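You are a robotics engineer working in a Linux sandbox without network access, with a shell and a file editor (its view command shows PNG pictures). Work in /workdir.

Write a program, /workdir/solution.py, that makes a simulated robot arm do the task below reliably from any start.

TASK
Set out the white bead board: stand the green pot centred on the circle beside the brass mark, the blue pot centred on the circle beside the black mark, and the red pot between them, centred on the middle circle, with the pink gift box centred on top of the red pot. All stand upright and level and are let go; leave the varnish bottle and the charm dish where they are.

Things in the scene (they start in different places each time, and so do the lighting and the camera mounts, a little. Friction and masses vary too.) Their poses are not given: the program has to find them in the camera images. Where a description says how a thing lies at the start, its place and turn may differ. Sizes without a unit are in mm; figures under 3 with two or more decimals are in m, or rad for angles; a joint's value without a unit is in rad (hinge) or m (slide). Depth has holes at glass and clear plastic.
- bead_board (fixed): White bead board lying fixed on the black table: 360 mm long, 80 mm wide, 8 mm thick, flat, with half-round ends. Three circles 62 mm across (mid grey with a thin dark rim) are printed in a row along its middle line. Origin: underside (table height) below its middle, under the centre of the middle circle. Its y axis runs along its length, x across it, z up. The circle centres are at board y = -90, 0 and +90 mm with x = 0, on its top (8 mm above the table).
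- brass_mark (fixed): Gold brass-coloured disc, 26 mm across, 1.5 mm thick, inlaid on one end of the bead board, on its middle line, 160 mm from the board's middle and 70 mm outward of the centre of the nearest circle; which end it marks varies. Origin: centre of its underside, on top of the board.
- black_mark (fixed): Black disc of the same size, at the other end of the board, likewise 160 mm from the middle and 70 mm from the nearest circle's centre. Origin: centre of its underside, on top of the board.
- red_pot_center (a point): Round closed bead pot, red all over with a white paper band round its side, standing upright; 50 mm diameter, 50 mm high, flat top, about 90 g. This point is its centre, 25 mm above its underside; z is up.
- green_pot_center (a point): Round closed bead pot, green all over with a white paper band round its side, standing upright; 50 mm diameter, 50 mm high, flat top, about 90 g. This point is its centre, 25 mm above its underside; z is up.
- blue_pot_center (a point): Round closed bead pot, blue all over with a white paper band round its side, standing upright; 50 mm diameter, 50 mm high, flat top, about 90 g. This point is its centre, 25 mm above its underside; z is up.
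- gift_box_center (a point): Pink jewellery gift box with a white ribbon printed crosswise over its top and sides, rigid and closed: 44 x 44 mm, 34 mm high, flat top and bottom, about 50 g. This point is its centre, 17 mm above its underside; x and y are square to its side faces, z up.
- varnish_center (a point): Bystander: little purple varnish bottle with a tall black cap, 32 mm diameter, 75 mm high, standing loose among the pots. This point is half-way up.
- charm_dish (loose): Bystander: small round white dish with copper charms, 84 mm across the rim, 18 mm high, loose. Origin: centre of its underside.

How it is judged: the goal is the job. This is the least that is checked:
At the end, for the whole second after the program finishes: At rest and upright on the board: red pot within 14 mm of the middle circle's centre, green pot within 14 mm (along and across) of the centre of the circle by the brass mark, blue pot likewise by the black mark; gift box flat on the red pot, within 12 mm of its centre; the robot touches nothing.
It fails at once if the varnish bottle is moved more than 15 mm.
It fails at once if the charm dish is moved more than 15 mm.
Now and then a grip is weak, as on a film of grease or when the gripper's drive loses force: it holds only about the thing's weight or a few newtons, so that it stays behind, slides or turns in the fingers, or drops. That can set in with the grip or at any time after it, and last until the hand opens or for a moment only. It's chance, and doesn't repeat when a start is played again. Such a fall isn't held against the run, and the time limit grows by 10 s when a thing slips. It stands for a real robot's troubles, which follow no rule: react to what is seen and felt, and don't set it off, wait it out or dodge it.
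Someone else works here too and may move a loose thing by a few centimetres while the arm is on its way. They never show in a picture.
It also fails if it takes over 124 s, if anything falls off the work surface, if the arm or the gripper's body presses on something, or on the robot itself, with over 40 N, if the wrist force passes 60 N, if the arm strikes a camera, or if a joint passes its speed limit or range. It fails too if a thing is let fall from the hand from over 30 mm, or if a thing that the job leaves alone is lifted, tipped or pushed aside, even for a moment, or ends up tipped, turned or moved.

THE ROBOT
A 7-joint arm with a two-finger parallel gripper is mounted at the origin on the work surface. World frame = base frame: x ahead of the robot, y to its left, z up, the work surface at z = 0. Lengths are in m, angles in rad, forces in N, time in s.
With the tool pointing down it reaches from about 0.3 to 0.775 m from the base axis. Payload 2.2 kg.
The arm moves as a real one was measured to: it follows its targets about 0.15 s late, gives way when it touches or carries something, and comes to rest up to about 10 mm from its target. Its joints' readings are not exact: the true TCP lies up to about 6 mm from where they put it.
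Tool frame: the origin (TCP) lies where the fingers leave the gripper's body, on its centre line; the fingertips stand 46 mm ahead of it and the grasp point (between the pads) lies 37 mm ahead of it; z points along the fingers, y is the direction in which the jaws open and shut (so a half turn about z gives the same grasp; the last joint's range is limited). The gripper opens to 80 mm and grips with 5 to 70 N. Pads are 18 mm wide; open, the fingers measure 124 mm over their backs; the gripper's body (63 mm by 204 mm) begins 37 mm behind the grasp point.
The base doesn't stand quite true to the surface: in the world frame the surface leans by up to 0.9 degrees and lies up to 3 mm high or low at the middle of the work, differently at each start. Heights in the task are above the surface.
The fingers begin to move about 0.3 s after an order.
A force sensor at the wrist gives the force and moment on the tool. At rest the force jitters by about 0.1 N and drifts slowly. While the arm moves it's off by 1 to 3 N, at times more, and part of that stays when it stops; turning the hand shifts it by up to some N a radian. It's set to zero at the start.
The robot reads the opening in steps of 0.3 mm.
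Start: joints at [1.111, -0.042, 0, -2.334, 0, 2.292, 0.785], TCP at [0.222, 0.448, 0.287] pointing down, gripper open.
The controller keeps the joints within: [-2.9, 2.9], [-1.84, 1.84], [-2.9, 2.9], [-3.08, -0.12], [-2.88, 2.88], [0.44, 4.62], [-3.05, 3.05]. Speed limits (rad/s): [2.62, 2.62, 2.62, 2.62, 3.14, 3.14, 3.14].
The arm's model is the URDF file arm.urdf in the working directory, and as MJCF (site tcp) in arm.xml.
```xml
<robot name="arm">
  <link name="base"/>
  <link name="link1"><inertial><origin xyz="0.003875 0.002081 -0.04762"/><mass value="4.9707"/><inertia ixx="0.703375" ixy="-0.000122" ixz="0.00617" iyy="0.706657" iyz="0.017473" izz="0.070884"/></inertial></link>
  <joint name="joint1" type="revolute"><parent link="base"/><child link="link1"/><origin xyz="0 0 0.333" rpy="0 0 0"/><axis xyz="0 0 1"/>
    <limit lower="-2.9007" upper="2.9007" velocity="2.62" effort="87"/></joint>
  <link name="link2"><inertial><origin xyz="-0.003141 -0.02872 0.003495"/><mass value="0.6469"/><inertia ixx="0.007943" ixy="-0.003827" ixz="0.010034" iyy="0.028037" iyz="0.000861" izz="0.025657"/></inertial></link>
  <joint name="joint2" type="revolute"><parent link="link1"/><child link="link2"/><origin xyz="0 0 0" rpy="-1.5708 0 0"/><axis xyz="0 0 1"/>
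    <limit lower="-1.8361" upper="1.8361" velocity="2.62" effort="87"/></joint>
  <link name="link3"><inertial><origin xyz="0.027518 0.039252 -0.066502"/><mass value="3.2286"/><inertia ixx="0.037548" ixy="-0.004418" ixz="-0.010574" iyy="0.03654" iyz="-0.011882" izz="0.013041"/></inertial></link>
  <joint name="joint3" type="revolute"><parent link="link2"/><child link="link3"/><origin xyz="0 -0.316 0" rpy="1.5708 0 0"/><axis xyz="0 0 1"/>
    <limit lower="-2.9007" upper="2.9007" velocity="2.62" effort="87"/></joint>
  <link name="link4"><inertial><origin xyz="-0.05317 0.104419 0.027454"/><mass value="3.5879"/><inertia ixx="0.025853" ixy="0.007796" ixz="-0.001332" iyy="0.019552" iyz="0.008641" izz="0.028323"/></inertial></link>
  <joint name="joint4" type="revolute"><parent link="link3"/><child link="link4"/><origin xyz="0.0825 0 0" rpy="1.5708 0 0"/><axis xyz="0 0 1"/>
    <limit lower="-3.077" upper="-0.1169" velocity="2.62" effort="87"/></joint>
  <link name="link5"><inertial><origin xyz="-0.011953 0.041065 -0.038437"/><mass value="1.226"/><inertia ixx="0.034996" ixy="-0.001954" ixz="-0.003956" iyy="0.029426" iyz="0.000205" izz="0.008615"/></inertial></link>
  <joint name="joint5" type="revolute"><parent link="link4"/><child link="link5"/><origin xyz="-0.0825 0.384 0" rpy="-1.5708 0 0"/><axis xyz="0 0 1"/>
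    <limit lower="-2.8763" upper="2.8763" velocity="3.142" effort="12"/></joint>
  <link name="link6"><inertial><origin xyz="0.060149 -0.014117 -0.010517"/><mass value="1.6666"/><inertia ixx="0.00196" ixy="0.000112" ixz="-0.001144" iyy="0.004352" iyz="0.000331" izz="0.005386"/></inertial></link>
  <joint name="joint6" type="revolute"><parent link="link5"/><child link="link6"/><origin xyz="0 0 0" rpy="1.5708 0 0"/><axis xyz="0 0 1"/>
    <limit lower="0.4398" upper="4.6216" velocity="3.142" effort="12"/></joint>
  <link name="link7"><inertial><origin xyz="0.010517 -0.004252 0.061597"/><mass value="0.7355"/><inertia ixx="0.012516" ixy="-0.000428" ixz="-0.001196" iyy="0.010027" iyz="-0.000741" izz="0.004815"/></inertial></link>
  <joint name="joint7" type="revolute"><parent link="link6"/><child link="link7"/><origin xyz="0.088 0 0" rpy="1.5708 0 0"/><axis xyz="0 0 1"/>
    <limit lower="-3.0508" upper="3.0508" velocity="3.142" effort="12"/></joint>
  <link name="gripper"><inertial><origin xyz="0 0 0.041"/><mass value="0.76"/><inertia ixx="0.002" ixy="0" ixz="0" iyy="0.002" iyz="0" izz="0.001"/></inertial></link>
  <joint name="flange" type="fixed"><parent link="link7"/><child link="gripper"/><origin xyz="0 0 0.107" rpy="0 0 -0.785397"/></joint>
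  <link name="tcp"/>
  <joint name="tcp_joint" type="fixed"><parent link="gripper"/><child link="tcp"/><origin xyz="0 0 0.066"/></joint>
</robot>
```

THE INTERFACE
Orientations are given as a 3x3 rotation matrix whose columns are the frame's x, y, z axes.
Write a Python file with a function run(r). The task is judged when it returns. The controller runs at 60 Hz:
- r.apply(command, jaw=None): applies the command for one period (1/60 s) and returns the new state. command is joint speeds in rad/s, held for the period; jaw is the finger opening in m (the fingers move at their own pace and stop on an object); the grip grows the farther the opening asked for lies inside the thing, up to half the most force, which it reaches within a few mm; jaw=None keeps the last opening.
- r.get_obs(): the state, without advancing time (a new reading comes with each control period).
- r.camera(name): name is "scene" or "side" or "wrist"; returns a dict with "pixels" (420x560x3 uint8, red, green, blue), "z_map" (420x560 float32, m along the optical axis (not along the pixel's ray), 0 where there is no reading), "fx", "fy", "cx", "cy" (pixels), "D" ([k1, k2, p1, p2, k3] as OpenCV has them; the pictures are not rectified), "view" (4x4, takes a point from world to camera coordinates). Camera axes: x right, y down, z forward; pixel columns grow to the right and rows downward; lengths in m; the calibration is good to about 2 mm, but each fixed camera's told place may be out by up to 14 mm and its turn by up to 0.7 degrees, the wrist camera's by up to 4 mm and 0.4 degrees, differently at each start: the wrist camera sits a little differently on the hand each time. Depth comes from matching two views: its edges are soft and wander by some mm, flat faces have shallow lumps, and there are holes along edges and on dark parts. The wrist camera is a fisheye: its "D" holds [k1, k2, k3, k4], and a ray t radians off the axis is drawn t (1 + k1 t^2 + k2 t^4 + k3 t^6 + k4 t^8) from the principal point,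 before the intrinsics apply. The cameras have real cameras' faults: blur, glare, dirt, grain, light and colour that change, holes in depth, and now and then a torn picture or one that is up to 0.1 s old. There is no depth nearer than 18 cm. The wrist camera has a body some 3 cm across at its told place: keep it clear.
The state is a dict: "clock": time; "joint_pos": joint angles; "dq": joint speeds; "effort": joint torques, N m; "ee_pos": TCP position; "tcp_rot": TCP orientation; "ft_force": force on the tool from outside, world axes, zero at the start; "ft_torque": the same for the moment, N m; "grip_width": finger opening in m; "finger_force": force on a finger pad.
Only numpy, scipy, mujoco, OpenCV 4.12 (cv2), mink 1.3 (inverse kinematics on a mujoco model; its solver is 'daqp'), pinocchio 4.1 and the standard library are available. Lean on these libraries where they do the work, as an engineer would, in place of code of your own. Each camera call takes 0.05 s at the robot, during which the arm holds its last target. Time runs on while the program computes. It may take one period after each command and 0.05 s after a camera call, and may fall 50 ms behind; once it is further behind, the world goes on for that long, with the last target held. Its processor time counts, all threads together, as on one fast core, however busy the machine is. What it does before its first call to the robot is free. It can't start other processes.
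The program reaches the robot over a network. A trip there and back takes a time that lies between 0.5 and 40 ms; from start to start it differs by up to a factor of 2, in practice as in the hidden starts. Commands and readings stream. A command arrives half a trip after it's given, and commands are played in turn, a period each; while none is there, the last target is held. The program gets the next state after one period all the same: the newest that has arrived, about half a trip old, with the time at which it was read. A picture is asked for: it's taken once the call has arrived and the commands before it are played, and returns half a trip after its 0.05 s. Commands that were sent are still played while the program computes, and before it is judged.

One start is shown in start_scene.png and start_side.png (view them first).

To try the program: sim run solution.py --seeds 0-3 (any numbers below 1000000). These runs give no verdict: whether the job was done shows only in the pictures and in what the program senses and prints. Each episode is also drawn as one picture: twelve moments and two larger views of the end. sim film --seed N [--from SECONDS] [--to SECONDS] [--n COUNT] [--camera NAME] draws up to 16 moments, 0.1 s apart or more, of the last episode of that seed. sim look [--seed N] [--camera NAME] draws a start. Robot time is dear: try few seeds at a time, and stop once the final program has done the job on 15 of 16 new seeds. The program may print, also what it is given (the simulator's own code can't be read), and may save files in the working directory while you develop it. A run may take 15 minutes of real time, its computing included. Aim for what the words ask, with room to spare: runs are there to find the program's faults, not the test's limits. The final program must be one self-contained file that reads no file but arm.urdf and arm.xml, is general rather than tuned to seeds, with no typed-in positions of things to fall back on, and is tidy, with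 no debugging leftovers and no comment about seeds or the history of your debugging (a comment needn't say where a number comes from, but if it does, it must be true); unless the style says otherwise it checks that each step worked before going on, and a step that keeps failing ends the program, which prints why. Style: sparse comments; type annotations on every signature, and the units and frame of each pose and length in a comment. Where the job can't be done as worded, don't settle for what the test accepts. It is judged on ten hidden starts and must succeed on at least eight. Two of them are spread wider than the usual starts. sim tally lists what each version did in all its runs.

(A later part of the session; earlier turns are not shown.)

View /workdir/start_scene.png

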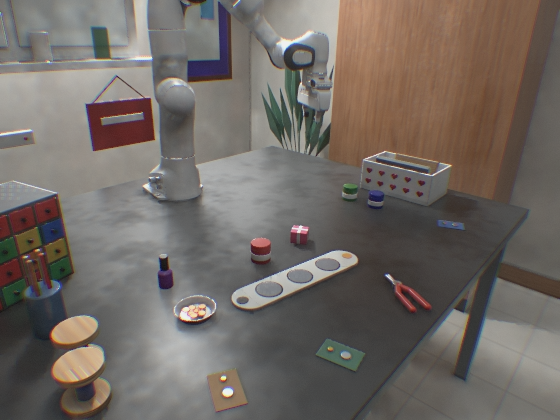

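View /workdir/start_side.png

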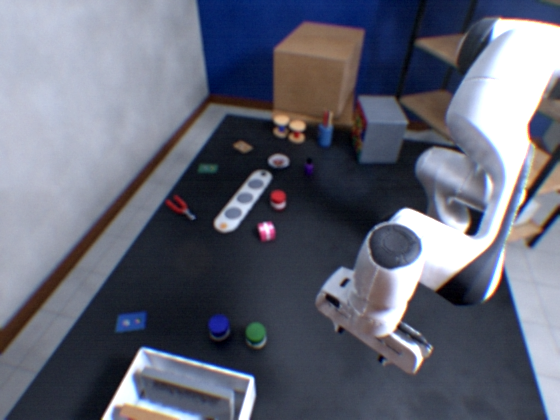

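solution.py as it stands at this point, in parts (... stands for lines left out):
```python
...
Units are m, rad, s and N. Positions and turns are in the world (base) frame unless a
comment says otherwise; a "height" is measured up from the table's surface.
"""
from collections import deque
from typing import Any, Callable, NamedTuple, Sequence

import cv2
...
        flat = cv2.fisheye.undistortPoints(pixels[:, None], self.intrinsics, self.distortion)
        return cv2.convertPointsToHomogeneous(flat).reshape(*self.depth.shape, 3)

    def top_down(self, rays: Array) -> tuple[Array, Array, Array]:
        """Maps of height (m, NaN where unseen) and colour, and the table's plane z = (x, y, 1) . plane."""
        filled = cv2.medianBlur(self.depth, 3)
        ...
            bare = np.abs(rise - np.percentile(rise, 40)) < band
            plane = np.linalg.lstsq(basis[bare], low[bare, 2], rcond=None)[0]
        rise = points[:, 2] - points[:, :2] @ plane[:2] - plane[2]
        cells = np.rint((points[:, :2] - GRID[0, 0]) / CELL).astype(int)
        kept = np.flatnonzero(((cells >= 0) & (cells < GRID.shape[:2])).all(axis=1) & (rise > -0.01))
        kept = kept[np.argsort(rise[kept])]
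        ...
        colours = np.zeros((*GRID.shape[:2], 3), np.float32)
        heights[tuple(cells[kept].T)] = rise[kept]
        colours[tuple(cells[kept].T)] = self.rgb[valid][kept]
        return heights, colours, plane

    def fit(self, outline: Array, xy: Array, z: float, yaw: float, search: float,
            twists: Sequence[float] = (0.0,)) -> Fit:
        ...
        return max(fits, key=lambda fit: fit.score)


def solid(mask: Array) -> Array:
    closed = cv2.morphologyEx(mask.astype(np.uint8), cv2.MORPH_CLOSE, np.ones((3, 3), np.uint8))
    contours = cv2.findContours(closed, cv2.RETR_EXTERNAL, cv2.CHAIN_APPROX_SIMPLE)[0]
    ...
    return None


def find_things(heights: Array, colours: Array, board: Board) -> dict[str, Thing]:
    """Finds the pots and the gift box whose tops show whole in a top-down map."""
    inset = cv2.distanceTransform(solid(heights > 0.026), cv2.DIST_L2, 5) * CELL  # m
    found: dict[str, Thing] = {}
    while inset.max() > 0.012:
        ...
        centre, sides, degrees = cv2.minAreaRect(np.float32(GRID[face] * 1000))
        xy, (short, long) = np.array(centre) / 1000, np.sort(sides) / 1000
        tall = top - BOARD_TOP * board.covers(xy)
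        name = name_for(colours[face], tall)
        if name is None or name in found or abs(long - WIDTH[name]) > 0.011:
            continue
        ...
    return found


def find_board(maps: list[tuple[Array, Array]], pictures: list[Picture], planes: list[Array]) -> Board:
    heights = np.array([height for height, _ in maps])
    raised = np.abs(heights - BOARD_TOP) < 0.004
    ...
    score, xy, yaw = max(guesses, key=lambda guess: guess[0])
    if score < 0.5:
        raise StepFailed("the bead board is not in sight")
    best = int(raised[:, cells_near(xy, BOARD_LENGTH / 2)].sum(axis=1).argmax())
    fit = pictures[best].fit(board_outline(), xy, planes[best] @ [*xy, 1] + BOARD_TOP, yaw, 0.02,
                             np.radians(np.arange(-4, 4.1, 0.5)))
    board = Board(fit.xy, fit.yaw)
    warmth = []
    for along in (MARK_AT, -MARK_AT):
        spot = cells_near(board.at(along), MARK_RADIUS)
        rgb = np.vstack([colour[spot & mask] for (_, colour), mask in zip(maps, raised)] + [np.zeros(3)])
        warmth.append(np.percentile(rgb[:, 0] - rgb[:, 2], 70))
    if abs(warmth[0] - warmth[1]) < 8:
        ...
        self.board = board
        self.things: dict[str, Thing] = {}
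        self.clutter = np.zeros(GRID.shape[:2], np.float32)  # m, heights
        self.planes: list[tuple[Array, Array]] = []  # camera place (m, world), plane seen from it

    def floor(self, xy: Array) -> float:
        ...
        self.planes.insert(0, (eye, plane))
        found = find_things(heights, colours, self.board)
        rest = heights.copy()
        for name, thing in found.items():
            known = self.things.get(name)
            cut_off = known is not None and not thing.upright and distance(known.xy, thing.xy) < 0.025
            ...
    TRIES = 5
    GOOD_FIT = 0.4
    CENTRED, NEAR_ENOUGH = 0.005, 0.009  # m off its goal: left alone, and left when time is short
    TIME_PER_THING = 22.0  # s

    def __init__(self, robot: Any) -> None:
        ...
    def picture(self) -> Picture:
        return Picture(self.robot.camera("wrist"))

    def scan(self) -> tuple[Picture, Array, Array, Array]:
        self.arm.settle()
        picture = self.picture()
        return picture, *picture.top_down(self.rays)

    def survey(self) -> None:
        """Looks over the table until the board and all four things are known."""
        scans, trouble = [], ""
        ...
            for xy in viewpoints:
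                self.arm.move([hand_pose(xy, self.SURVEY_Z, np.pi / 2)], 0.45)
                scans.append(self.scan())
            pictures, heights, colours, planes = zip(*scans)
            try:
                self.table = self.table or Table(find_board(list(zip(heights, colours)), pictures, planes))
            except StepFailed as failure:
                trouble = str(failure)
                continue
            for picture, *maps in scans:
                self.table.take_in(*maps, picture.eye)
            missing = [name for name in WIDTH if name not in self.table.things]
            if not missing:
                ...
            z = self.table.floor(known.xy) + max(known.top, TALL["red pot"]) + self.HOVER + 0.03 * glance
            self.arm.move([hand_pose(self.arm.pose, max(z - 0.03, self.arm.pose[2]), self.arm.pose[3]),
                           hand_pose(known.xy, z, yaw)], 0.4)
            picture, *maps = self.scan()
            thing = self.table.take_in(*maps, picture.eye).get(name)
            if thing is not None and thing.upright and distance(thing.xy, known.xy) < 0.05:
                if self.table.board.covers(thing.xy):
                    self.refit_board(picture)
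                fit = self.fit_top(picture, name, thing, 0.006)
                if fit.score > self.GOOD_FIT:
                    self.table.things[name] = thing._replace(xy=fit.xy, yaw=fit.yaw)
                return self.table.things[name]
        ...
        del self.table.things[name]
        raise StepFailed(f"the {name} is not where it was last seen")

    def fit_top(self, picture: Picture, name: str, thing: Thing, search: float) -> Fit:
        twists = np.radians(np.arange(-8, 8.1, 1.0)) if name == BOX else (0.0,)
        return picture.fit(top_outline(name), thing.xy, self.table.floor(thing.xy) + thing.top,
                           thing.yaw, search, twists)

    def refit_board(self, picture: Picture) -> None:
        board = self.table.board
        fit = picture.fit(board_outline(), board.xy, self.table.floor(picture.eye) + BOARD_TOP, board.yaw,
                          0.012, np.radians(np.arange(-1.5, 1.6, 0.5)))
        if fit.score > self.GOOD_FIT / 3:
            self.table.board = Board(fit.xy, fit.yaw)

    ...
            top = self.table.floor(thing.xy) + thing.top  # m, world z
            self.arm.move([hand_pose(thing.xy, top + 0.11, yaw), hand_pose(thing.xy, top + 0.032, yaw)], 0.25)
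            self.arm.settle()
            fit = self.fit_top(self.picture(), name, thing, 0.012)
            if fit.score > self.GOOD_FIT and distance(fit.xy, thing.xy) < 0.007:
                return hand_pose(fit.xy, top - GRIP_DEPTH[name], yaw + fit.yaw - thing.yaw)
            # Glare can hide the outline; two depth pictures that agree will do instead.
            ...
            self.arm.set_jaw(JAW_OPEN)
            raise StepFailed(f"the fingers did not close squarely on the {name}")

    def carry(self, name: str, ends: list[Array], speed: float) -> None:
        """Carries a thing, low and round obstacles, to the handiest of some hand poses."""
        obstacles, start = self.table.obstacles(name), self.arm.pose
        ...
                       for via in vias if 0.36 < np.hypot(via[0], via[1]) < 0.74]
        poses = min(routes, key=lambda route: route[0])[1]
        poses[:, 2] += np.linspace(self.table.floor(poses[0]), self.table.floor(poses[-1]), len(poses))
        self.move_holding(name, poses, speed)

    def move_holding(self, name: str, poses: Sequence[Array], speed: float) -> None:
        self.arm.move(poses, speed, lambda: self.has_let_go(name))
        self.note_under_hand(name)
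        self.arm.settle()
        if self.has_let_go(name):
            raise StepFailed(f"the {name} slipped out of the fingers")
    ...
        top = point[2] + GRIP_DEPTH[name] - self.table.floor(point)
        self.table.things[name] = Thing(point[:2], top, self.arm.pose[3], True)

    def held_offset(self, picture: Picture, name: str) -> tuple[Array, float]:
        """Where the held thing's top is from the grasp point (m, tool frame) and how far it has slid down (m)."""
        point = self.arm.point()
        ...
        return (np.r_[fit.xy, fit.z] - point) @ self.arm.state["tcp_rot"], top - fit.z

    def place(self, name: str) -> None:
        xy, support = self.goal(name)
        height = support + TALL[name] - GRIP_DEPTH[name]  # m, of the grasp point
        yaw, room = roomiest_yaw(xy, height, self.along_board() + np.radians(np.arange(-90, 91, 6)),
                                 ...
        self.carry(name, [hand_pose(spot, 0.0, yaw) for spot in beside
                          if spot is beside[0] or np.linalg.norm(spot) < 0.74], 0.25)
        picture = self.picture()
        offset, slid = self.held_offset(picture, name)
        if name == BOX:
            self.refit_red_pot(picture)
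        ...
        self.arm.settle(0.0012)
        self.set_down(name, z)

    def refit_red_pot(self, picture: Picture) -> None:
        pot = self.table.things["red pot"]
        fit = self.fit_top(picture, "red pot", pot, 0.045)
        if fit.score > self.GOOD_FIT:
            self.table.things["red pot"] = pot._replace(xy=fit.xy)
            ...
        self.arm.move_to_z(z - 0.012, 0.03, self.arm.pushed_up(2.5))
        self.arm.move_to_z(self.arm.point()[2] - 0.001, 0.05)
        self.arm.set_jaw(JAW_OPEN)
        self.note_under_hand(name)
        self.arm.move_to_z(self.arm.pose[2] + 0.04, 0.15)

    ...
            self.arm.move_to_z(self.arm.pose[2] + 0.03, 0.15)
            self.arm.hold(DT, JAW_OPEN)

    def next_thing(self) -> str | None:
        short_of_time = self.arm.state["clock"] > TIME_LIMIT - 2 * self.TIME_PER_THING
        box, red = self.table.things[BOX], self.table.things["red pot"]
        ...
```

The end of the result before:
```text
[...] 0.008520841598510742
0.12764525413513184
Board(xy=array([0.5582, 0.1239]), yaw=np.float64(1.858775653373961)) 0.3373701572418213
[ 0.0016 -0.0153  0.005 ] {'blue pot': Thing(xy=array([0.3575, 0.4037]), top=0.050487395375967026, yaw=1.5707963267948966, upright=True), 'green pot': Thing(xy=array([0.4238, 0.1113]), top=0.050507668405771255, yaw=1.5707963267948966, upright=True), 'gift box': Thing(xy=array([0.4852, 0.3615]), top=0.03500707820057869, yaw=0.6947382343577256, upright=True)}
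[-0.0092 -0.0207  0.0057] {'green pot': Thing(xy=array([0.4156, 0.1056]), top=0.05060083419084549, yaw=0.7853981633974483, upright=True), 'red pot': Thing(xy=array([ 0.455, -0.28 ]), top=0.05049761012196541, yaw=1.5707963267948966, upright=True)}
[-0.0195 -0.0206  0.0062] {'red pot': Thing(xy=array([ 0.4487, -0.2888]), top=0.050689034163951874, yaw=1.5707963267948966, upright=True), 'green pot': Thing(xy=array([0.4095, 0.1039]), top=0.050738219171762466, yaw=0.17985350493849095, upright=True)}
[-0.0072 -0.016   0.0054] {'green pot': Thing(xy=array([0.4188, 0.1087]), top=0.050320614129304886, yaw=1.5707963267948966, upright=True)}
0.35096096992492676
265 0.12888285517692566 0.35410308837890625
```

```bash
cd /workdir; cat > ed.py <<'E'
def edit(pairs,fn='solution.py'):
    s=open(fn).read()
    for a,b in pairs:
        if isinstance(a,tuple):
            i=s.index(a[0]); j=s.index(a[1],i); s=s[:i]+b+s[j:]
        else:
            assert s.count(a)==1,(s.count(a),a); s=s.replace(a,b)
    open(fn,'w').write(s)
E
python3 - <<'E'
from ed import edit
edit([
(("    def top_down(","        cells = np.rint("),'''    def top_down(self, rays: Array) -> "Scan":
        """Maps the depth from above, after levelling the camera's pose by the table."""
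        filled = cv2.medianBlur(self.depth, 3)
        jump = cv2.morphologyEx(filled, cv2.MORPH_GRADIENT, np.ones((3, 3), np.uint8))
        valid = (filled > 0) & (jump < 0.012)
        points = (rays[valid] * filled[valid, None]) @ self.axes.T  # m from the camera, world axes
        low = points[np.abs(points[:, 2] + self.eye[2]) < 0.03][::20]
        if len(low) < 300:
            raise StepFailed("the wrist camera gives no depth of the table")
        basis = np.column_stack([low[:, :2], np.ones(len(low))])
        plane = np.zeros(3)
        for band in (0.03, 0.006, 0.004, 0.003, 0.002, 0.002):  # m
            rise = low[:, 2] - basis @ plane
            bare = np.abs(rise - np.percentile(rise, 40)) < band
            plane = np.linalg.lstsq(basis[bare], low[bare, 2], rcond=None)[0]
        level = Rotation.from_rotvec([-plane[1], plane[0], 0]).as_matrix()
        self.axes = level @ self.axes
        points = points @ level.T + self.eye  # m, world
        floor = float(self.eye[2] + plane[2])  # m, world z
        rise = points[:, 2] - floor
'''),
("        return heights, colours, plane\n","        return Scan(self, heights, colours, floor)\n"),
("def solid(",'''class Scan(NamedTuple):
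    picture: Picture
    heights: Array  # m, by map cell; NaN where unseen
    colours: Array  # red, green, blue by map cell
    floor: float  # m, world z of the table under the camera


def solid('''),
("def find_things(heights: Array, colours: Array, board","def find_things(scan: Scan, board"),
("    inset = cv2.distanceT","    heights = scan.heights\n    inset = cv2.distanceT"),
("name_for(colours[face]","name_for(scan.colours[face]"),
(("def find_board(","    raised ="),'''def find_board(scans: list[Scan]) -> Board:
    heights = np.array([scan.heights for scan in scans])
'''),
(("    best = int(raised","    board = Board(fit"),'''    best = scans[raised[:, cells_near(xy, BOARD_LENGTH / 2)].sum(axis=1).argmax()]
    fit = best.picture.fit(board_outline(), xy, best.floor + BOARD_TOP, yaw, 0.02,
                           np.radians(np.arange(-3, 3.1, 0.5)))
'''),
("[colour[spot & mask] for (_, colour), mask in zip(maps, raised)]","[scan.colours[spot & mask] for scan, mask in zip(scans, raised)]"),
(("        self.planes: list","        for name, thing in found"),'''        self.floors: list[tuple[Array, float]] = []  # m, world: camera place and the table's z under it

    def floor(self, xy: Array) -> float:
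        # World z (m) of the surface at xy (m, world), as seen from the nearest viewpoint.
        return min(self.floors, key=lambda seen: distance(seen[0], np.r_[xy[:2], 0.28]))[1]

    def shift_board(self, board: Board) -> None:
        """Takes a new measurement of the board; what stands on it keeps its place on it."""
        for name, thing in self.things.items():
            if self.board.covers(thing.xy):
                xy = board.xy + turn(board.yaw - self.board.yaw) @ (thing.xy - self.board.xy)
                self.things[name] = thing._replace(xy=xy)
        self.board = board

    def take_in(self, scan: Scan) -> dict[str, Thing]:
        self.floors.insert(0, (scan.picture.eye, scan.floor))
        found = find_things(scan, self.board)
        rest = scan.heights.copy()
'''),
(("    def scan(self)","    def survey"),'''    def scan(self) -> Scan:
        self.arm.settle()
        return self.picture().top_down(self.rays)

'''),
("            pictures, heights, colours, planes = zip(*scans)\n",""),
("find_board(list(zip(heights, colours)), pictures, planes)","find_board(scans)"),
('''            for picture, *maps in scans:
                self.table.take_in(*maps, picture.eye)''','''            for scan in scans:
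                self.table.take_in(scan)'''),
(("            picture, *maps = self.scan()","                if fit.score > self.GOOD_FIT:"),'''            scan = self.scan()
            if self.table.board.covers(known.xy):
                self.refit_board(scan.picture, scan.floor)
            thing = self.table.take_in(scan).get(name)
            if thing is not None and thing.upright and distance(thing.xy, known.xy) < 0.05:
                fit = self.fit_top(scan.picture, name, thing, scan.floor, 0.006)
'''),
(("    def fit_top(","    def goal("),'''    def fit_top(self, picture: Picture, name: str, thing: Thing, floor: float, search: float) -> Fit:
        # floor: m, world z of the table; search: m either way.
        twists = np.radians(np.arange(-8, 8.1, 1.0)) if name == BOX else (0.0,)
        return picture.fit(top_outline(name), thing.xy, floor + thing.top, thing.yaw, search, twists)

    def refit_board(self, picture: Picture, floor: float) -> None:
        # floor: m, world z of the table.
        board = self.table.board
        fit = picture.fit(board_outline(), board.xy, floor + BOARD_TOP, board.yaw, 0.015,
                          np.radians(np.arange(-1.5, 1.6, 0.5)))
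        if fit.score > self.GOOD_FIT / 3:
            self.table.shift_board(Board(fit.xy, fit.yaw))

'''),
("name, thing, 0.012)\n            if fit.score > self.GOOD_FIT and distance(fit.xy, thing.xy) < 0.007:","name, thing, top - thing.top, 0.03)\n            if fit.score > self.GOOD_FIT and distance(fit.xy, thing.xy) < 0.009:"),
(("    def pick(","    def carry("),'''    def pick(self, name: str) -> float:
        """Grips a thing; returns how far (m) along tool x its middle is from the grasp point."""
        grasp = self.approach(name)
        if not self.arm.move([grasp + [0, 0, 0.035, 0], grasp], 0.08, self.arm.pushed_up(6.0)):
            raise StepFailed(f"the fingers met something on the way down to the {name}")
        self.arm.settle(0.002)
        self.arm.set_jaw(JAW_SHUT)
        if abs(self.arm.state["grip_width"] - WIDTH[name]) > 0.005:
            self.arm.set_jaw(JAW_OPEN)
            raise StepFailed(f"the fingers did not close squarely on the {name}")
        return float((grasp[:3] - self.arm.point()) @ self.arm.state["tcp_rot"][:, 0])

'''),
(("    def held_offset(","        xy, support = self.goal"),'''    def held_aside(self, picture: Picture, name: str) -> float:
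        """How far (m) along tool y the camera sees the held thing from the grasp point."""
        point = self.arm.point()
        top = point[2] + GRIP_DEPTH[name]  # m, world z
        fit = max((picture.fit(top_outline(name), point[:2], top - slid, self.arm.pose[3], 0.006)
                   for slid in np.arange(-0.004, 0.009, 0.002)), key=lambda fit: fit.score)
        if fit.score < self.GOOD_FIT / 2:
            return 0.0
        return float((fit.xy - point[:2]) @ self.arm.state["tcp_rot"][:2, 1])

    def place(self, name: str, ahead: float) -> None:
        # ahead: m along tool x from the grasp point to the held thing's middle.
'''),
(("        offset, slid =","    def refit_red"),'''        offset = [ahead, self.held_aside(picture, name)]  # m, tool frame
        if name == BOX:
            self.refit_red_pot(picture)
        else:
            self.refit_board(picture, self.table.floor(xy))
        xy = self.goal(name)[0] - self.arm.state["tcp_rot"][:2, :2] @ offset
        z = self.table.floor(xy) + height  # m, world
        over = z + 0.022
        ride = max(self.arm.pose[2], over)
        self.move_holding(name, [hand_pose(self.arm.pose, ride, yaw), hand_pose(xy, ride, yaw),
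                                 hand_pose(xy, over, yaw)], 0.15, 0.0012)
        self.set_down(name, z)

'''),
('"red pot", pot, 0.045)','"red pot", pot, self.table.floor(pot.xy), 0.045)'),
("poses: Sequence[Array], speed: float) -> None:\n        self.arm.move(poses, speed, lambda","poses: Sequence[Array], speed: float, tolerance: float = np.inf) -> None:\n        # speed: m/s; tolerance: m.\n        self.arm.move(poses, speed, lambda"),
("        self.note_under_hand(name)\n        self.arm.settle()","        self.note_under_hand(name)\n        self.arm.settle(tolerance)"),
(("    def next_thing(","def run("),'''    def inspect(self) -> None:
        """Looks at the whole board; a thing that is no longer seen there is forgotten."""
        yaw = self.along_board()
        self.arm.move([hand_pose(self.table.board.xy + turn(yaw) @ [-0.02, 0], 0.31, yaw)], 0.3)
        unseen = set(WIDTH) - {"red pot"}
        for _ in range(3):
            scan = self.scan()
            self.refit_board(scan.picture, scan.floor)
            unseen -= set(self.table.take_in(scan))
            if not unseen:
                return
        for name in unseen:
            del self.table.things[name]

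    def next_thing(self) -> str | None:
        if self.table is None or len(self.table.things) < len(WIDTH):
            self.survey()
        pots = [name for name in POTS if self.miss(name) > self.NEAR_ENOUGH]
        if not pots:
            return BOX if self.miss(BOX) > self.NEAR_ENOUGH else None
        return min(pots, key=lambda name: distance(self.table.things[name].xy, self.arm.pose[:2])
                   - 100 * min(self.grasp_yaw(name)[1], 0.012))

    def transfer(self, name: str) -> None:
        ahead = self.pick(name)
        origin = self.arm.pose
        try:
            self.place(name, ahead)
        except StepFailed:
            self.free_hand(name, origin)
            raise
        self.look_at(name, self.arm.pose[3])

    def has_time_to_spare(self) -> bool:
        left = sum(self.miss(name) > self.NEAR_ENOUGH for name in WIDTH)
        return bool(self.arm.state["clock"] + (left + 2) * self.TIME_PER_THING < TIME_LIMIT)

    def set_out(self) -> None:
        tries = dict.fromkeys(WIDTH, 0)
        while name := self.next_thing():
            tries[name] += 1
            if tries[name] > self.TRIES:
                raise StepFailed(f"the {name} is not in place after {self.TRIES} tries")
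            try:
                self.transfer(name)
                if self.miss(name) > self.CENTRED and self.has_time_to_spare():
                    self.transfer(name)
            except StepFailed as failure:
                print(f"At {self.arm.state['clock']:.0f} s, {failure}")
            if self.next_thing() is None:
                self.inspect()


'''),
("from collections import deque\n",""),
("TIME_PER_THING = 22.0","TIME_PER_THING = 18.0"),
])
E
cat > devtail.py <<'E'

import pickle as _pk, time as _t
_run=run
class _R:
    def __init__(s,r): s.r=r; s.rec=[]; s.log=[]
    def get_obs(s): return s.r.get_obs()
    def apply(s,v,jaw=None):
        o=s.r.apply(v,jaw); s.log.append(np.r_[o['clock'],o['ee_pos'],o['ft_force'],o['grip_width'],o['finger_force']]); return o
    def camera(s,n):
        c=s.r.camera(n); s.rec.append((n,c,s.r.get_obs())); return c
_L=[]
def _wrap(n,f):
    g=getattr(Job,n)
    def h(s,*a):
        b=s.table.board if s.table else None; v=g(s,*a); _L.append(f"{s.arm.state['clock']:.1f} #{len(s.robot.rec)-1} {n} {f(s,a,v,b)}"); return v
    setattr(Job,n,h)
_wrap('fit_top',lambda s,a,v,b:f"{a[1]} sc {v.score:.2f} xy {v.xy*1e3} d {(v.xy-a[2].xy)*1e3} top {a[2].top*1e3:.1f} floor {a[3]*1e3:.1f}")
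_wrap('refit_board',lambda s,a,v,b:f"sc {_S[0]:.2f} d {(s.table.board.xy-b.xy)*1e3} {np.degrees(s.table.board.yaw-b.yaw):.1f}")
_wrap('held_aside',lambda s,a,v,b:f"{v*1e3:.1f}")
_wrap('pick',lambda s,a,v,b:f"ahead {v*1e3:.1f} yaw {np.degrees(s.arm.pose[3]):.0f} room {s.grasp_yaw(a[0])[1]*1e3:.0f} w {s.arm.state['grip_width']*1e3:.1f}")
_wrap('move_holding',lambda s,a,v,b:f"zmax {np.max(np.array(a[1])[:,2])*1e3:.0f} err {(s.arm.point()-s.arm.pose[:3])*1e3}")
_wrap('transfer',lambda s,a,v,b:f"{a[0]} MISS {s.miss(a[0])*1e3:.1f} {(s.table.things[a[0]].xy-s.goal(a[0])[0])*1e3}")
_S=[0]; _f=Picture.fit
def _ff(*a):
    v=_f(*a); _S[0]=v.score; return v
Picture.fit=_ff
def run(r):
    np.set_printoptions(precision=1,suppress=True,linewidth=150)
    R=_R(r); _L.clear()
    try: _run(R)
    finally:
        fn=f'data/r_{int(_t.time()*1000)%10**8}'; L=np.array(R.log); F=np.linalg.norm(L[:,4:7],axis=1)
        print(fn,'peak',F.max().round(1),'at',L[F.argmax(),0].round(1)); open(fn+'.txt','w').write('\n'.join(_L)+'\n')
        _pk.dump((R.rec,L),open(fn+'.pkl','wb'))
E
cat solution.py devtail.py > dev.py; sim run dev.py --seeds 5-6; cat data/r_*.txt
```

```text
seed 5: ran (117.61 s, 2.31 s of it while the program computed)
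  peaks (forces smoothed over 0.04 s; joint_speed as a share of its limit): {'wrist_N': 7.4, 'joint_speed': 0.54}
  printed:
    Done, mm off centre: red pot 4.1, green pot 5.3, blue pot 5.0, gift box 2.8
    data/r_15531750 peak 23.7 at 111.6
seed 6: ran (99.32 s, 2.21 s of it while the program computed)
  peaks (forces smoothed over 0.04 s; joint_speed as a share of its limit): {'wrist_N': 6.44, 'joint_speed': 0.46}
  printed:
    Done, mm off centre: red pot 6.2, green pot 5.5, blue pot 5.2, gift box 2.9
    data/r_15522961 peak 28.5 at 40.3
seed 5 drawn, picture: /workdir/pics/film_5_5.png
seed 6 drawn, picture: /workdir/pics/film_5_6.png
2 run
8.0 #5 fit_top red pot sc 0.85 xy [ 398.8 -296.2] d [0. 0.] top 50.7 floor 5.6
9.4 #6 fit_top red pot sc 0.81 xy [ 396.6 -295.6] d [-2.1  0.7] top 50.7 floor 5.6
11.7 #6 pick ahead -0.0 yaw 87 room 28 w 49.2
13.7 #6 move_holding zmax 71 err [-0.5  1.5 -1.8]
13.7 #7 held_aside 1.4
13.7 #7 refit_board sc 0.36 d [-4.2  0.3] 1.0
15.3 #7 move_holding zmax 70 err [ 0.8  0.1 -0.2]
19.4 #8 refit_board sc 0.83 d [ 2.7 -1.5] -1.0
19.4 #8 fit_top red pot sc 0.83 xy [656.2 -88. ] d [0.  0.7] top 58.6 floor 3.7
19.4 #8 transfer red pot MISS 5.4 [-4.5  2.9]
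20.6 #9 refit_board sc 0.83 d [0. 0.] 0.0
20.6 #9 fit_top red pot sc 0.85 xy [656.2 -88. ] d [0.  0.7] top 58.6 floor 3.6
22.0 #10 fit_top red pot sc 0.88 xy [654.9 -88.8] d [-1.4 -0.7] top 58.6 floor 3.6
24.4 #10 pick ahead -0.1 yaw 87 room 28 w 49.2
25.6 #10 move_holding zmax 69 err [-1.  -2.1 -2.3]
25.6 #11 held_aside 2.1
25.6 #11 refit_board sc 0.36 d [-2.1  0.8] 1.0
27.3 #11 move_holding zmax 69 err [ 0.9  0.3 -0.1]
31.3 #12 refit_board sc 0.82 d [ 2.1 -0.8] -1.0
31.3 #12 fit_top red pot sc 0.84 xy [656.4 -88.6] d [-0.5 -0.5] top 58.7 floor 3.7
31.3 #12 transfer red pot MISS 5.0 [-4.4  2.3]
32.9 #13 fit_top green pot sc 0.79 xy [549.9  45.5] d [-1.4 -0.7] top 50.5 floor 4.9
34.2 #14 fit_top green pot sc 0.75 xy [547.8  45.5] d [-2.1  0. ] top 50.5 floor 4.9
36.5 #14 pick ahead -0.4 yaw 86 room 28 w 49.2
37.8 #14 move_holding zmax 70 err [-0.5 -1.7 -2.1]
37.8 #15 held_aside 2.1
37.8 #15 refit_board sc 0.37 d [0.8 1.4] 0.5
39.3 #15 move_holding zmax 69 err [ 0.5  0.2 -0.3]
43.4 #16 refit_board sc 0.81 d [ 1.3 -1.5] -0.5
43.4 #16 fit_top green pot sc 0.77 xy [663.8   1.9] d [0.  0.7] top 58.6 floor 3.9
43.4 #16 transfer green pot MISS 5.6 [-4.6  3.2]
44.5 #17 refit_board sc 0.79 d [0. 0.] 0.0
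44.5 #17 fit_top green pot sc 0.78 xy [664.4   1.9] d [0.7 0.7] top 58.5 floor 3.8
45.9 #18 fit_top green pot sc 0.87 xy [662.4   0.6] d [-2.1 -1.4] top 58.5 floor 3.6
48.4 #18 pick ahead -0.5 yaw 87 room 28 w 49.2
49.5 #18 move_holding zmax 69 err [-0.6 -2.  -1.8]
49.5 #19 held_aside 2.1
49.5 #19 refit_board sc 0.36 d [-1.3  1.5] 0.5
51.0 #19 move_holding zmax 69 err [ 0.5  0.5 -0.3]
55.1 #20 refit_board sc 0.81 d [ 1.3 -1.5] -0.5
55.1 #20 fit_top green pot sc 0.79 xy [663.8   2.6] d [0.  1.4] top 58.5 floor 3.9
55.1 #20 transfer green pot MISS 6.0 [-4.6  3.9]
56.5 #21 refit_board sc 0.79 d [-1.4  0.1] 0.0
56.5 #21 fit_top red pot sc 0.81 xy [656.2 -88.8] d [0. 0.] top 58.7 floor 3.7
57.9 #22 fit_top red pot sc 0.88 xy [654.1 -89.5] d [-2.1 -0.7] top 58.7 floor 3.7
60.3 #22 pick ahead -0.1 yaw 87 room 28 w 49.2
61.4 #22 move_holding zmax 69 err [-1.  -1.8 -2.3]
61.4 #23 held_aside 2.1
61.4 #23 refit_board sc 0.33 d [-2.8  0.9] 1.0
63.2 #23 move_holding zmax 69 err [ 0.8  0.1 -0.1]
67.2 #24 refit_board sc 0.78 d [ 2.1 -0.8] -1.0
67.2 #24 fit_top red pot sc 0.83 xy [656.2 -88.6] d [0.  1.4] top 58.6 floor 3.7
67.2 #24 transfer red pot MISS 5.1 [-4.6  2.3]
69.2 #25 fit_top blue pot sc 0.83 xy [538. 217.] d [-0.7  0.7] top 50.5 floor 5.7
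70.5 #26 fit_top blue pot sc 0.84 xy [536.6 217. ] d [-1.4  0. ] top 50.5 floor 5.7
72.9 #26 pick ahead 0.0 yaw 87 room 28 w 49.2
75.6 #26 move_holding zmax 113 err [-0.1 -0.3 -1.9]
75.6 #27 held_aside 1.4
75.6 #27 refit_board sc 0.31 d [-4.9  0.3] 0.5
77.2 #27 move_holding zmax 70 err [ 0.6 -0.2  0.1]
81.6 #28 refit_board sc 0.54 d [ 3.5 -0.2] -0.5
81.6 #28 fit_top blue pot sc 0.83 xy [ 649.3 -178. ] d [-0.7  0.7] top 58.6 floor 3.5
81.6 #28 transfer blue pot MISS 5.3 [-4.6  2.5]
83.9 #29 fit_top gift box sc 0.84 xy [586.3 303.6] d [ 0.2 -0.7] top 35.0 floor 5.8
85.4 #30 fit_top gift box sc 0.78 xy [584.9 303.2] d [-1.4 -0.3] top 35.0 floor 5.7
87.8 #30 pick ahead -0.3 yaw 104 room 28 w 43.9
90.6 #30 move_holding zmax 112 err [ 0.3 -1.1 -2.1]
90.6 #31 held_aside 1.4
90.6 #31 fit_top red pot sc 0.82 xy [654.  -87.8] d [-1.  1.] top 58.8 floor 3.5
92.4 #31 move_holding zmax 104 err [ 0.6 -0.1 -0.2]
96.5 #32 refit_board sc 0.75 d [ 2.1 -0.1] 0.0
96.5 #32 fit_top gift box sc 0.52 xy [653.3 -85.9] d [0.  0.7] top 93.1 floor 3.6
96.5 #32 transfer gift box MISS 3.4 [-2.8  2. ]
97.8 #33 refit_board sc 0.74 d [-0.1 -1.4] -0.5
8.0 #5 fit_top green pot sc 0.78 xy [ 544.5 -325.8] d [-0.5  0.5] top 50.3 floor -4.6
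9.6 #6 fit_top green pot sc 0.76 xy [ 541.5 -324.8] d [-3.  1.] top 50.3 floor -4.6
12.1 #6 pick ahead 0.0 yaw 125 room 28 w 49.2
14.6 #6 move_holding zmax 64 err [-1.6 -0.3 -0.8]
14.6 #7 held_aside 1.4
14.6 #7 refit_board sc 0.33 d [3.6 1. ] 0.0
16.3 #7 move_holding zmax 64 err [ 1.  -0.1  0.5]
20.5 #8 refit_board sc 0.78 d [0. 0.] 0.0
20.5 #8 fit_top green pot sc 0.76 xy [649.9  52.6] d [-1.4  1.4] top 58.3 floor 0.4
20.5 #8 transfer green pot MISS 6.9 [-5.6 -4. ]
21.7 #9 refit_board sc 0.79 d [ 0.6 -0.8] 0.0
21.7 #9 fit_top green pot sc 0.77 xy [650.5  51.9] d [-0.7  0.7] top 58.2 floor 0.4
23.1 #10 fit_top green pot sc 0.72 xy [651.2  55.5] d [0.7 3.5] top 58.2 floor 0.4
25.5 #10 pick ahead 0.3 yaw 77 room 28 w 49.2
26.7 #10 move_holding zmax 65 err [-1.2 -0.2 -2.4]
26.7 #11 held_aside 1.4
26.7 #11 refit_board sc 0.36 d [0.2 1.4] 0.0
28.5 #11 move_holding zmax 65 err [ 1.  -0.3  0.5]
32.6 #12 refit_board sc 0.78 d [-0.8 -0.6] 0.0
32.6 #12 fit_top green pot sc 0.75 xy [651.2  53. ] d [ 0.  -0.7] top 58.2 floor 0.4
32.6 #12 transfer green pot MISS 5.5 [-4.2 -3.6]
34.5 #13 fit_top red pot sc 0.87 xy [ 447.3 -153.6] d [-1.4  1.4] top 50.3 floor -2.7
35.9 #14 fit_top red pot sc 0.87 xy [ 448.8 -150.8] d [1.4 2.8] top 50.3 floor -2.7
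38.1 #14 pick ahead 0.1 yaw 83 room 28 w 49.2
39.7 #14 move_holding zmax 62 err [ 0.1  2.1 -1.9]
39.7 #15 held_aside 0.7
39.7 #15 refit_board sc 0.26 d [-2.9  5.3] 1.5
41.2 #15 move_holding zmax 63 err [ 0.3  0.2 -0.5]
45.4 #16 refit_board sc 0.82 d [ 0.9 -5. ] -1.5
45.4 #16 fit_top red pot sc 0.84 xy [637.5 -29.4] d [ 0.  -0.7] top 58.3 floor -0.8
45.4 #16 transfer red pot MISS 5.9 [-5.  3.]
46.6 #17 refit_board sc 0.83 d [-0.7  0.1] 0.0
46.6 #17 fit_top red pot sc 0.85 xy [636.2 -28.8] d [0. 0.] top 58.3 floor -0.8
48.1 #18 fit_top red pot sc 0.83 xy [637.  -26.6] d [0.7 2.1] top 58.3 floor -0.8
50.5 #18 pick ahead -0.4 yaw 107 room 28 w 49.2
51.7 #18 move_holding zmax 64 err [-1.  -0.6 -2.5]
51.7 #19 held_aside 1.4
51.7 #19 refit_board sc 0.38 d [ 1.4 -0.2] 0.5
53.5 #19 move_holding zmax 64 err [ 1.1 -0.1  0.5]
57.6 #20 refit_board sc 0.83 d [-0.7  0.1] -0.5
57.6 #20 fit_top red pot sc 0.81 xy [638.  -34.5] d [-0.7 -0.7] top 58.3 floor -0.8
57.6 #20 transfer red pot MISS 4.9 [-4.5 -2. ]
60.0 #21 fit_top blue pot sc 0.87 xy [416.7 432.5] d [-2.1  0. ] top 50.5 floor 5.1
62.0 #22 fit_top blue pot sc 0.89 xy [423.  432.5] d [6.3 0. ] top 50.5 floor 5.1
64.5 #22 pick ahead 0.1 yaw 29 room 10 w 49.2
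68.3 #22 move_holding zmax 100 err [ 0.3  0.4 -2.6]
68.3 #23 held_aside 1.4
68.3 #23 refit_board sc 0.31 d [-2.2  5.2] 1.0
70.0 #23 move_holding zmax 62 err [ 0.7 -0.3 -0.2]
74.2 #24 refit_board sc 0.58 d [ 2.2 -5.9] -1.0
74.2 #24 fit_top blue pot sc 0.86 xy [ 625.9 -119. ] d [-0.2  0.7] top 58.2 floor -1.9
74.2 #24 transfer blue pot MISS 6.7 [-5.7  3.5]
76.0 #25 fit_top gift box sc 0.73 xy [537.3  19. ] d [-0.7  0.1] top 34.9 floor -0.3
77.5 #26 fit_top gift box sc 0.74 xy [537.3  21.9] d [-0.1  2.9] top 34.9 floor -0.3
79.8 #26 pick ahead -0.0 yaw 167 room 28 w 43.9
81.5 #26 move_holding zmax 88 err [-0.6 -1.8 -0.5]
81.5 #27 held_aside 0.7
81.5 #27 fit_top red pot sc 0.84 xy [639.6 -30.4] d [8.4 2.1] top 58.2 floor -1.9
83.5 #27 move_holding zmax 98 err [ 0.6  0.8 -0.3]
87.6 #28 refit_board sc 0.79 d [ 0.7 -0.1] 0.0
87.6 #28 fit_top gift box sc 0.55 xy [635.9 -34.3] d [-0.7  0.1] top 92.8 floor -0.7
87.6 #28 transfer gift box MISS 5.9 [-4.4 -3.9]
88.8 #29 refit_board sc 0.77 d [-0.1 -0.7] 0.0
88.8 #29 fit_top gift box sc 0.55 xy [635.9 -33.8] d [-0.6  0.8] top 92.7 floor -0.8
90.2 #30 fit_top gift box sc 0.71 xy [634.8 -58.4] d [ -1.1 -24.6] top 92.7 floor -1.9
91.5 #31 refit_board sc 0.77 d [0. 0.] 0.0
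91.5 #31 fit_top gift box sc 0.56 xy [636.1 -33.9] d [0. 0.] top 92.6 floor -0.8
93.0 #32 fit_top gift box sc 0.68 xy [634.8 -58.4] d [ -1.3 -24.5] top 92.6 floor -1.9
95.3 #32 pick ahead 0.4 yaw 84 room 28 w 43.9
96.4 #32 move_holding zmax 98 err [-0.9 -0.8 -1.1]
96.4 #33 held_aside 1.4
96.4 #33 fit_top red pot sc 0.83 xy [639.6 -31.9] d [-0.7 -0.7] top 58.2 floor -1.9
98.3 #33 move_holding zmax 98 err [ 0.7  0.9 -0.3]
102.5 #34 refit_board sc 0.77 d [0.1 0.7] 0.0
102.5 #34 fit_top gift box sc 0.57 xy [636. -31.] d [0.1 0.7] top 92.7 floor -0.7
102.5 #34 transfer gift box MISS 3.7 [-3.7  0.2]
103.8 #35 refit_board sc 0.50 d [-2.1  0.3] 0.5
103.8 #35 fit_top blue pot sc 0.87 xy [ 625.5 -118.8] d [-0.7  0. ] top 58.3 floor -1.9
105.2 #36 fit_top blue pot sc 0.81 xy [ 626.2 -116.6] d [0.7 2.1] top 58.3 floor -1.9
107.6 #36 pick ahead -0.4 yaw 84 room 28 w 49.2
108.8 #36 move_holding zmax 63 err [-0.9 -0.8 -2.1]
108.8 #37 held_aside 1.4
108.8 #37 refit_board sc 0.31 d [-0.2  4.3] 0.5
110.6 #37 move_holding zmax 63 err [ 0.8 -0.4 -0.3]
114.7 #38 refit_board sc 0.50 d [ 1.6 -4.4] -1.0
114.7 #38 fit_top blue pot sc 0.85 xy [ 626.2 -120.5] d [0.  0.7] top 58.3 floor -1.9
114.7 #38 transfer blue pot MISS 5.7 [-5.4  1.9]
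116.1 #39 refit_board sc 0.77 d [-0.3 -2.1] 0.0
```

View /workdir/pics/film_5_6.png

```bash
cd /workdir; cat > rgb.py <<'E'
import pickle,sys,cv2,numpy as np
rec,log=pickle.load(open(sys.argv[1],'rb'))
ims=[cv2.putText(rec[int(i)][1]['pixels'][...,::-1].copy(),i,(5,20),0,.7,(0,255,255),2) for i in sys.argv[2:]]
while len(ims)%3: ims.append(ims[0]*0)
cv2.imwrite('m.png',np.vstack([np.hstack(ims[i:i+3]) for i in range(0,len(ims),3)]))
E
python3 rgb.py data/r_15522961.pkl 6 7 8 20 31 33; python3 -c "
import pickle,numpy as np
np.set_printoptions(precision=2,suppress=True,linewidth=200)
L=pickle.load(open('data/r_15522961.pkl','rb'))[1]*[1,1e3,1e3,1e3,1,1,1,1e3,1]
print(L[(L[:,0]>39.2)&(L[:,0]<42.6)][::5]); print(L[(L[:,0]>40.2)&(L[:,0]<40.42)])"
```

View /workdir/m.png

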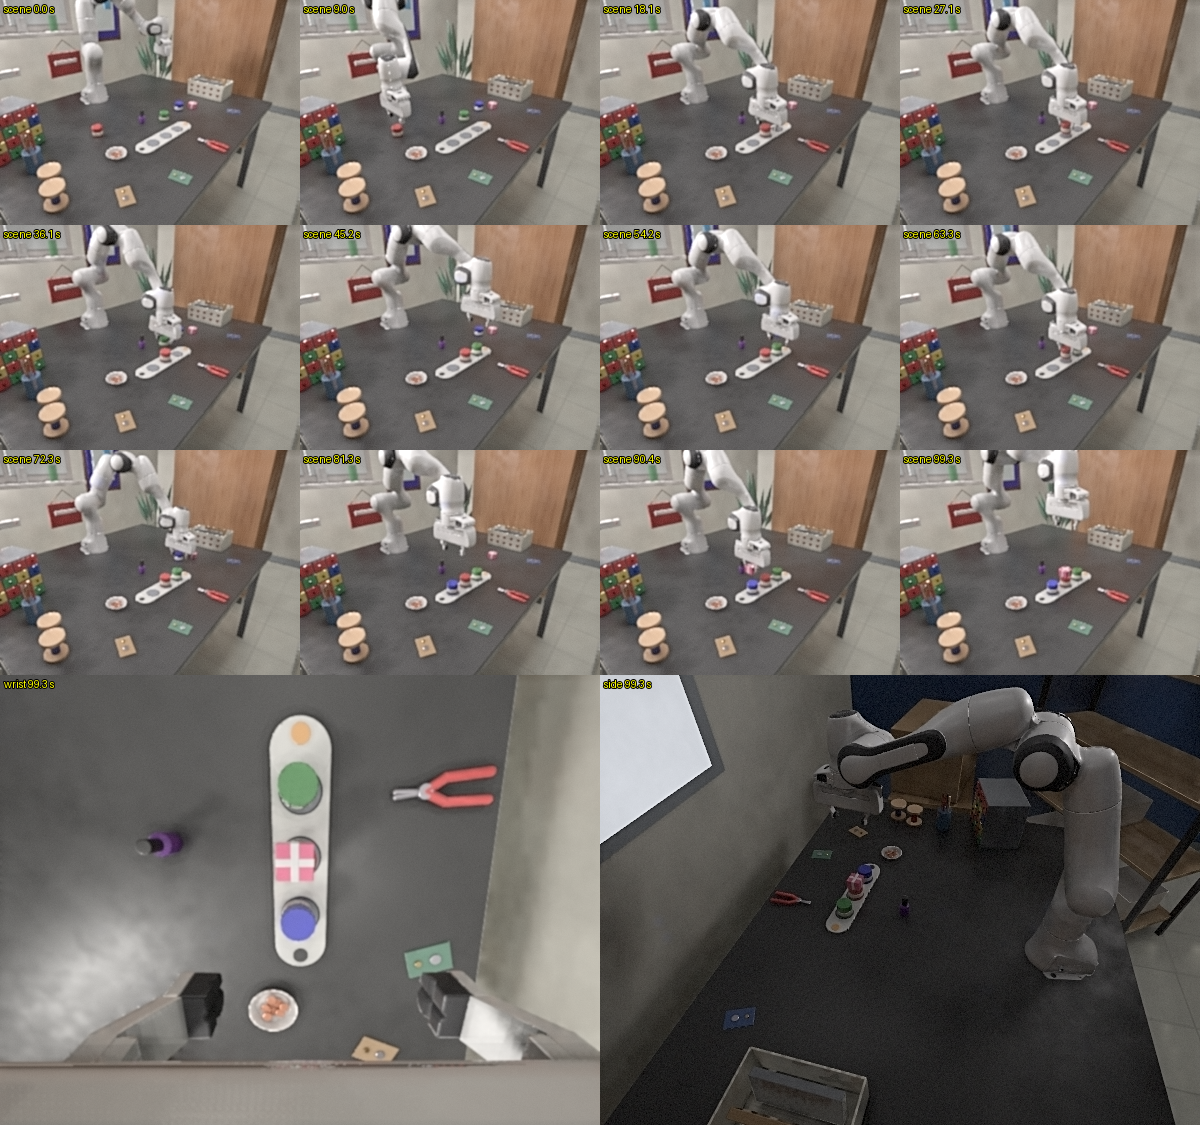

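```text
[[ 39.22 664.06   1.1  102.79  -0.53   0.07  -0.7   49.2   35.  ]
 [ 39.3  664.42   1.1  103.24  -0.67   0.46  -0.75  49.2   35.  ]
 [ 39.38 664.58   1.1  103.47  -0.68   0.26  -0.78  49.2   35.  ]
 [ 39.47 664.57   1.1  103.48  -0.79   0.24  -0.69  49.2   35.  ]
 [ 39.55 664.56   1.1  103.47  -0.76   0.07  -0.77  49.2   35.  ]
 [ 39.63 664.51   1.1  103.34  -0.91   0.01  -0.48  49.2   35.  ]
 [ 39.72 664.11   1.09 102.17  -0.67   0.4   -1.18  49.2   35.  ]
 [ 39.8  663.24   1.09  99.69  -0.25   0.21  -0.5   49.2   35.  ]
 [ 39.88 662.13   1.09  96.57  -0.61   0.69  -0.67  49.2   35.  ]
 [ 39.97 661.08   1.08  93.59  -0.38   0.23  -1.37  49.2   35.  ]
 [ 40.05 660.48   1.08  91.07  -0.21   0.1   -0.71  49.2   35.  ]
 [ 40.13 660.28   1.08  88.78  -0.18  -0.04  -0.09  49.2   35.  ]
 [ 40.22 660.19   1.07  86.43  -0.82   0.13  -0.32  49.2   35.  ]
 [ 40.3  660.13   1.08  83.92  -1.14   0.14  -0.26  49.2   35.  ]
 [ 40.38 660.52   1.11  82.96  -2.56   0.71   4.46  49.2   35.  ]
 [ 40.47 660.75   1.11  82.91  -2.11   0.26   4.28  49.2   35.  ]
 [ 40.55 660.76   1.11  82.92  -2.04   0.3    4.04  49.2   35.  ]
 [ 40.63 660.85   1.11  83.    -1.37   0.24   1.67  49.2   35.  ]
 [ 40.72 660.89   1.11  83.03  -1.17   0.19   0.94  49.2   35.  ]
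 [ 40.8  660.88   1.11  83.03  -1.19   0.19   0.91  49.2   35.  ]
 [ 40.88 660.89   1.11  83.03  -1.22   0.12   0.85  49.2   35.  ]
 [ 40.97 660.89   1.1   83.03  -1.18   0.1    0.8   49.2   35.  ]
 [ 41.05 660.89   1.11  83.03  -0.61   0.33   0.1   49.95   0.13]
 [ 41.13 660.9    1.11  83.04  -0.57   0.19  -0.05  55.97   0.  ]
 [ 41.22 660.9    1.11  83.04  -0.56   0.09  -0.04  64.     0.  ]
 [ 41.3  660.9    1.11  83.04  -0.68   0.15  -0.01  72.29   0.  ]
 [ 41.38 660.9    1.1   83.04  -0.63   0.17  -0.01  78.56   0.  ]
 [ 41.47 660.9    1.1   83.04  -0.64   0.06   0.05  79.82   0.  ]
 [ 41.55 660.9    1.11  83.04  -0.62   0.09  -0.01  80.07   0.  ]
 [ 41.63 660.9    1.1   83.04  -0.77   0.11  -0.03  80.07   0.  ]
 [ 41.72 660.9    1.11  83.04  -0.64   0.06  -0.02  80.07   0.  ]
 [ 41.8  660.97   1.11  83.1   -0.78   0.1    0.03  80.07   0.  ]
 [ 41.88 661.96   1.11  84.5   -0.55   0.41  -1.01  80.07   0.  ]
 [ 41.97 664.31   1.12  90.08  -1.26   0.14  -1.28  80.07   0.  ]
 [ 42.05 667.12   1.14 100.69  -1.19  -0.95  -0.39  80.07   0.  ]
 [ 42.13 668.85   1.15 113.26  -0.72  -0.21   1.03  80.07   0.  ]
 [ 42.22 669.06   1.15 122.53  -0.63  -0.45   1.29  80.07   0.  ]
 [ 42.3  667.82   1.15 125.38  -0.32   0.34   1.    80.07   0.  ]
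 [ 42.38 666.03   1.13 123.81  -0.12   0.15   0.1   80.07   0.  ]
 [ 42.47 664.77   1.14 122.56  -0.87  -0.03  -0.41  80.07   0.  ]
 [ 42.55 665.2    1.13 123.97  -0.5    0.12  -1.97  80.07   0.  ]]
[[ 40.22 660.19   1.07  86.43  -0.82   0.13  -0.32  49.2   35.  ]
 [ 40.23 660.18   1.08  85.94  -0.56   0.19  -0.37  49.2   35.  ]
 [ 40.25 660.17   1.08  85.45  -0.52   0.22  -0.45  49.2   35.  ]
 [ 40.27 660.15   1.08  84.95  -0.62   0.24  -0.15  49.2   35.  ]
 [ 40.28 660.14   1.08  84.44  -0.6    0.23  -0.19  49.2   35.  ]
 [ 40.3  660.13   1.08  83.92  -1.14   0.14  -0.26  49.2   35.  ]
 [ 40.32 660.12   1.08  83.4   -1.05   0.1   -0.26  49.2   35.  ]
 [ 40.33 660.12   1.08  82.92 -11.08   2.01  26.17  49.2   35.01]
 [ 40.35 660.29   1.1   83.01  -0.05   0.17   0.5   49.2   35.  ]
 [ 40.37 660.44   1.1   83.04  -0.35   0.36  -0.4   49.2   35.  ]
 [ 40.38 660.52   1.11  82.96  -2.56   0.71   4.46  49.2   35.  ]
 [ 40.4  660.6    1.1   82.94  -1.79   0.03   3.28  49.2   35.  ]
 [ 40.42 660.66   1.1   82.93  -1.85   0.1    3.5   49.2   35.  ]]
```

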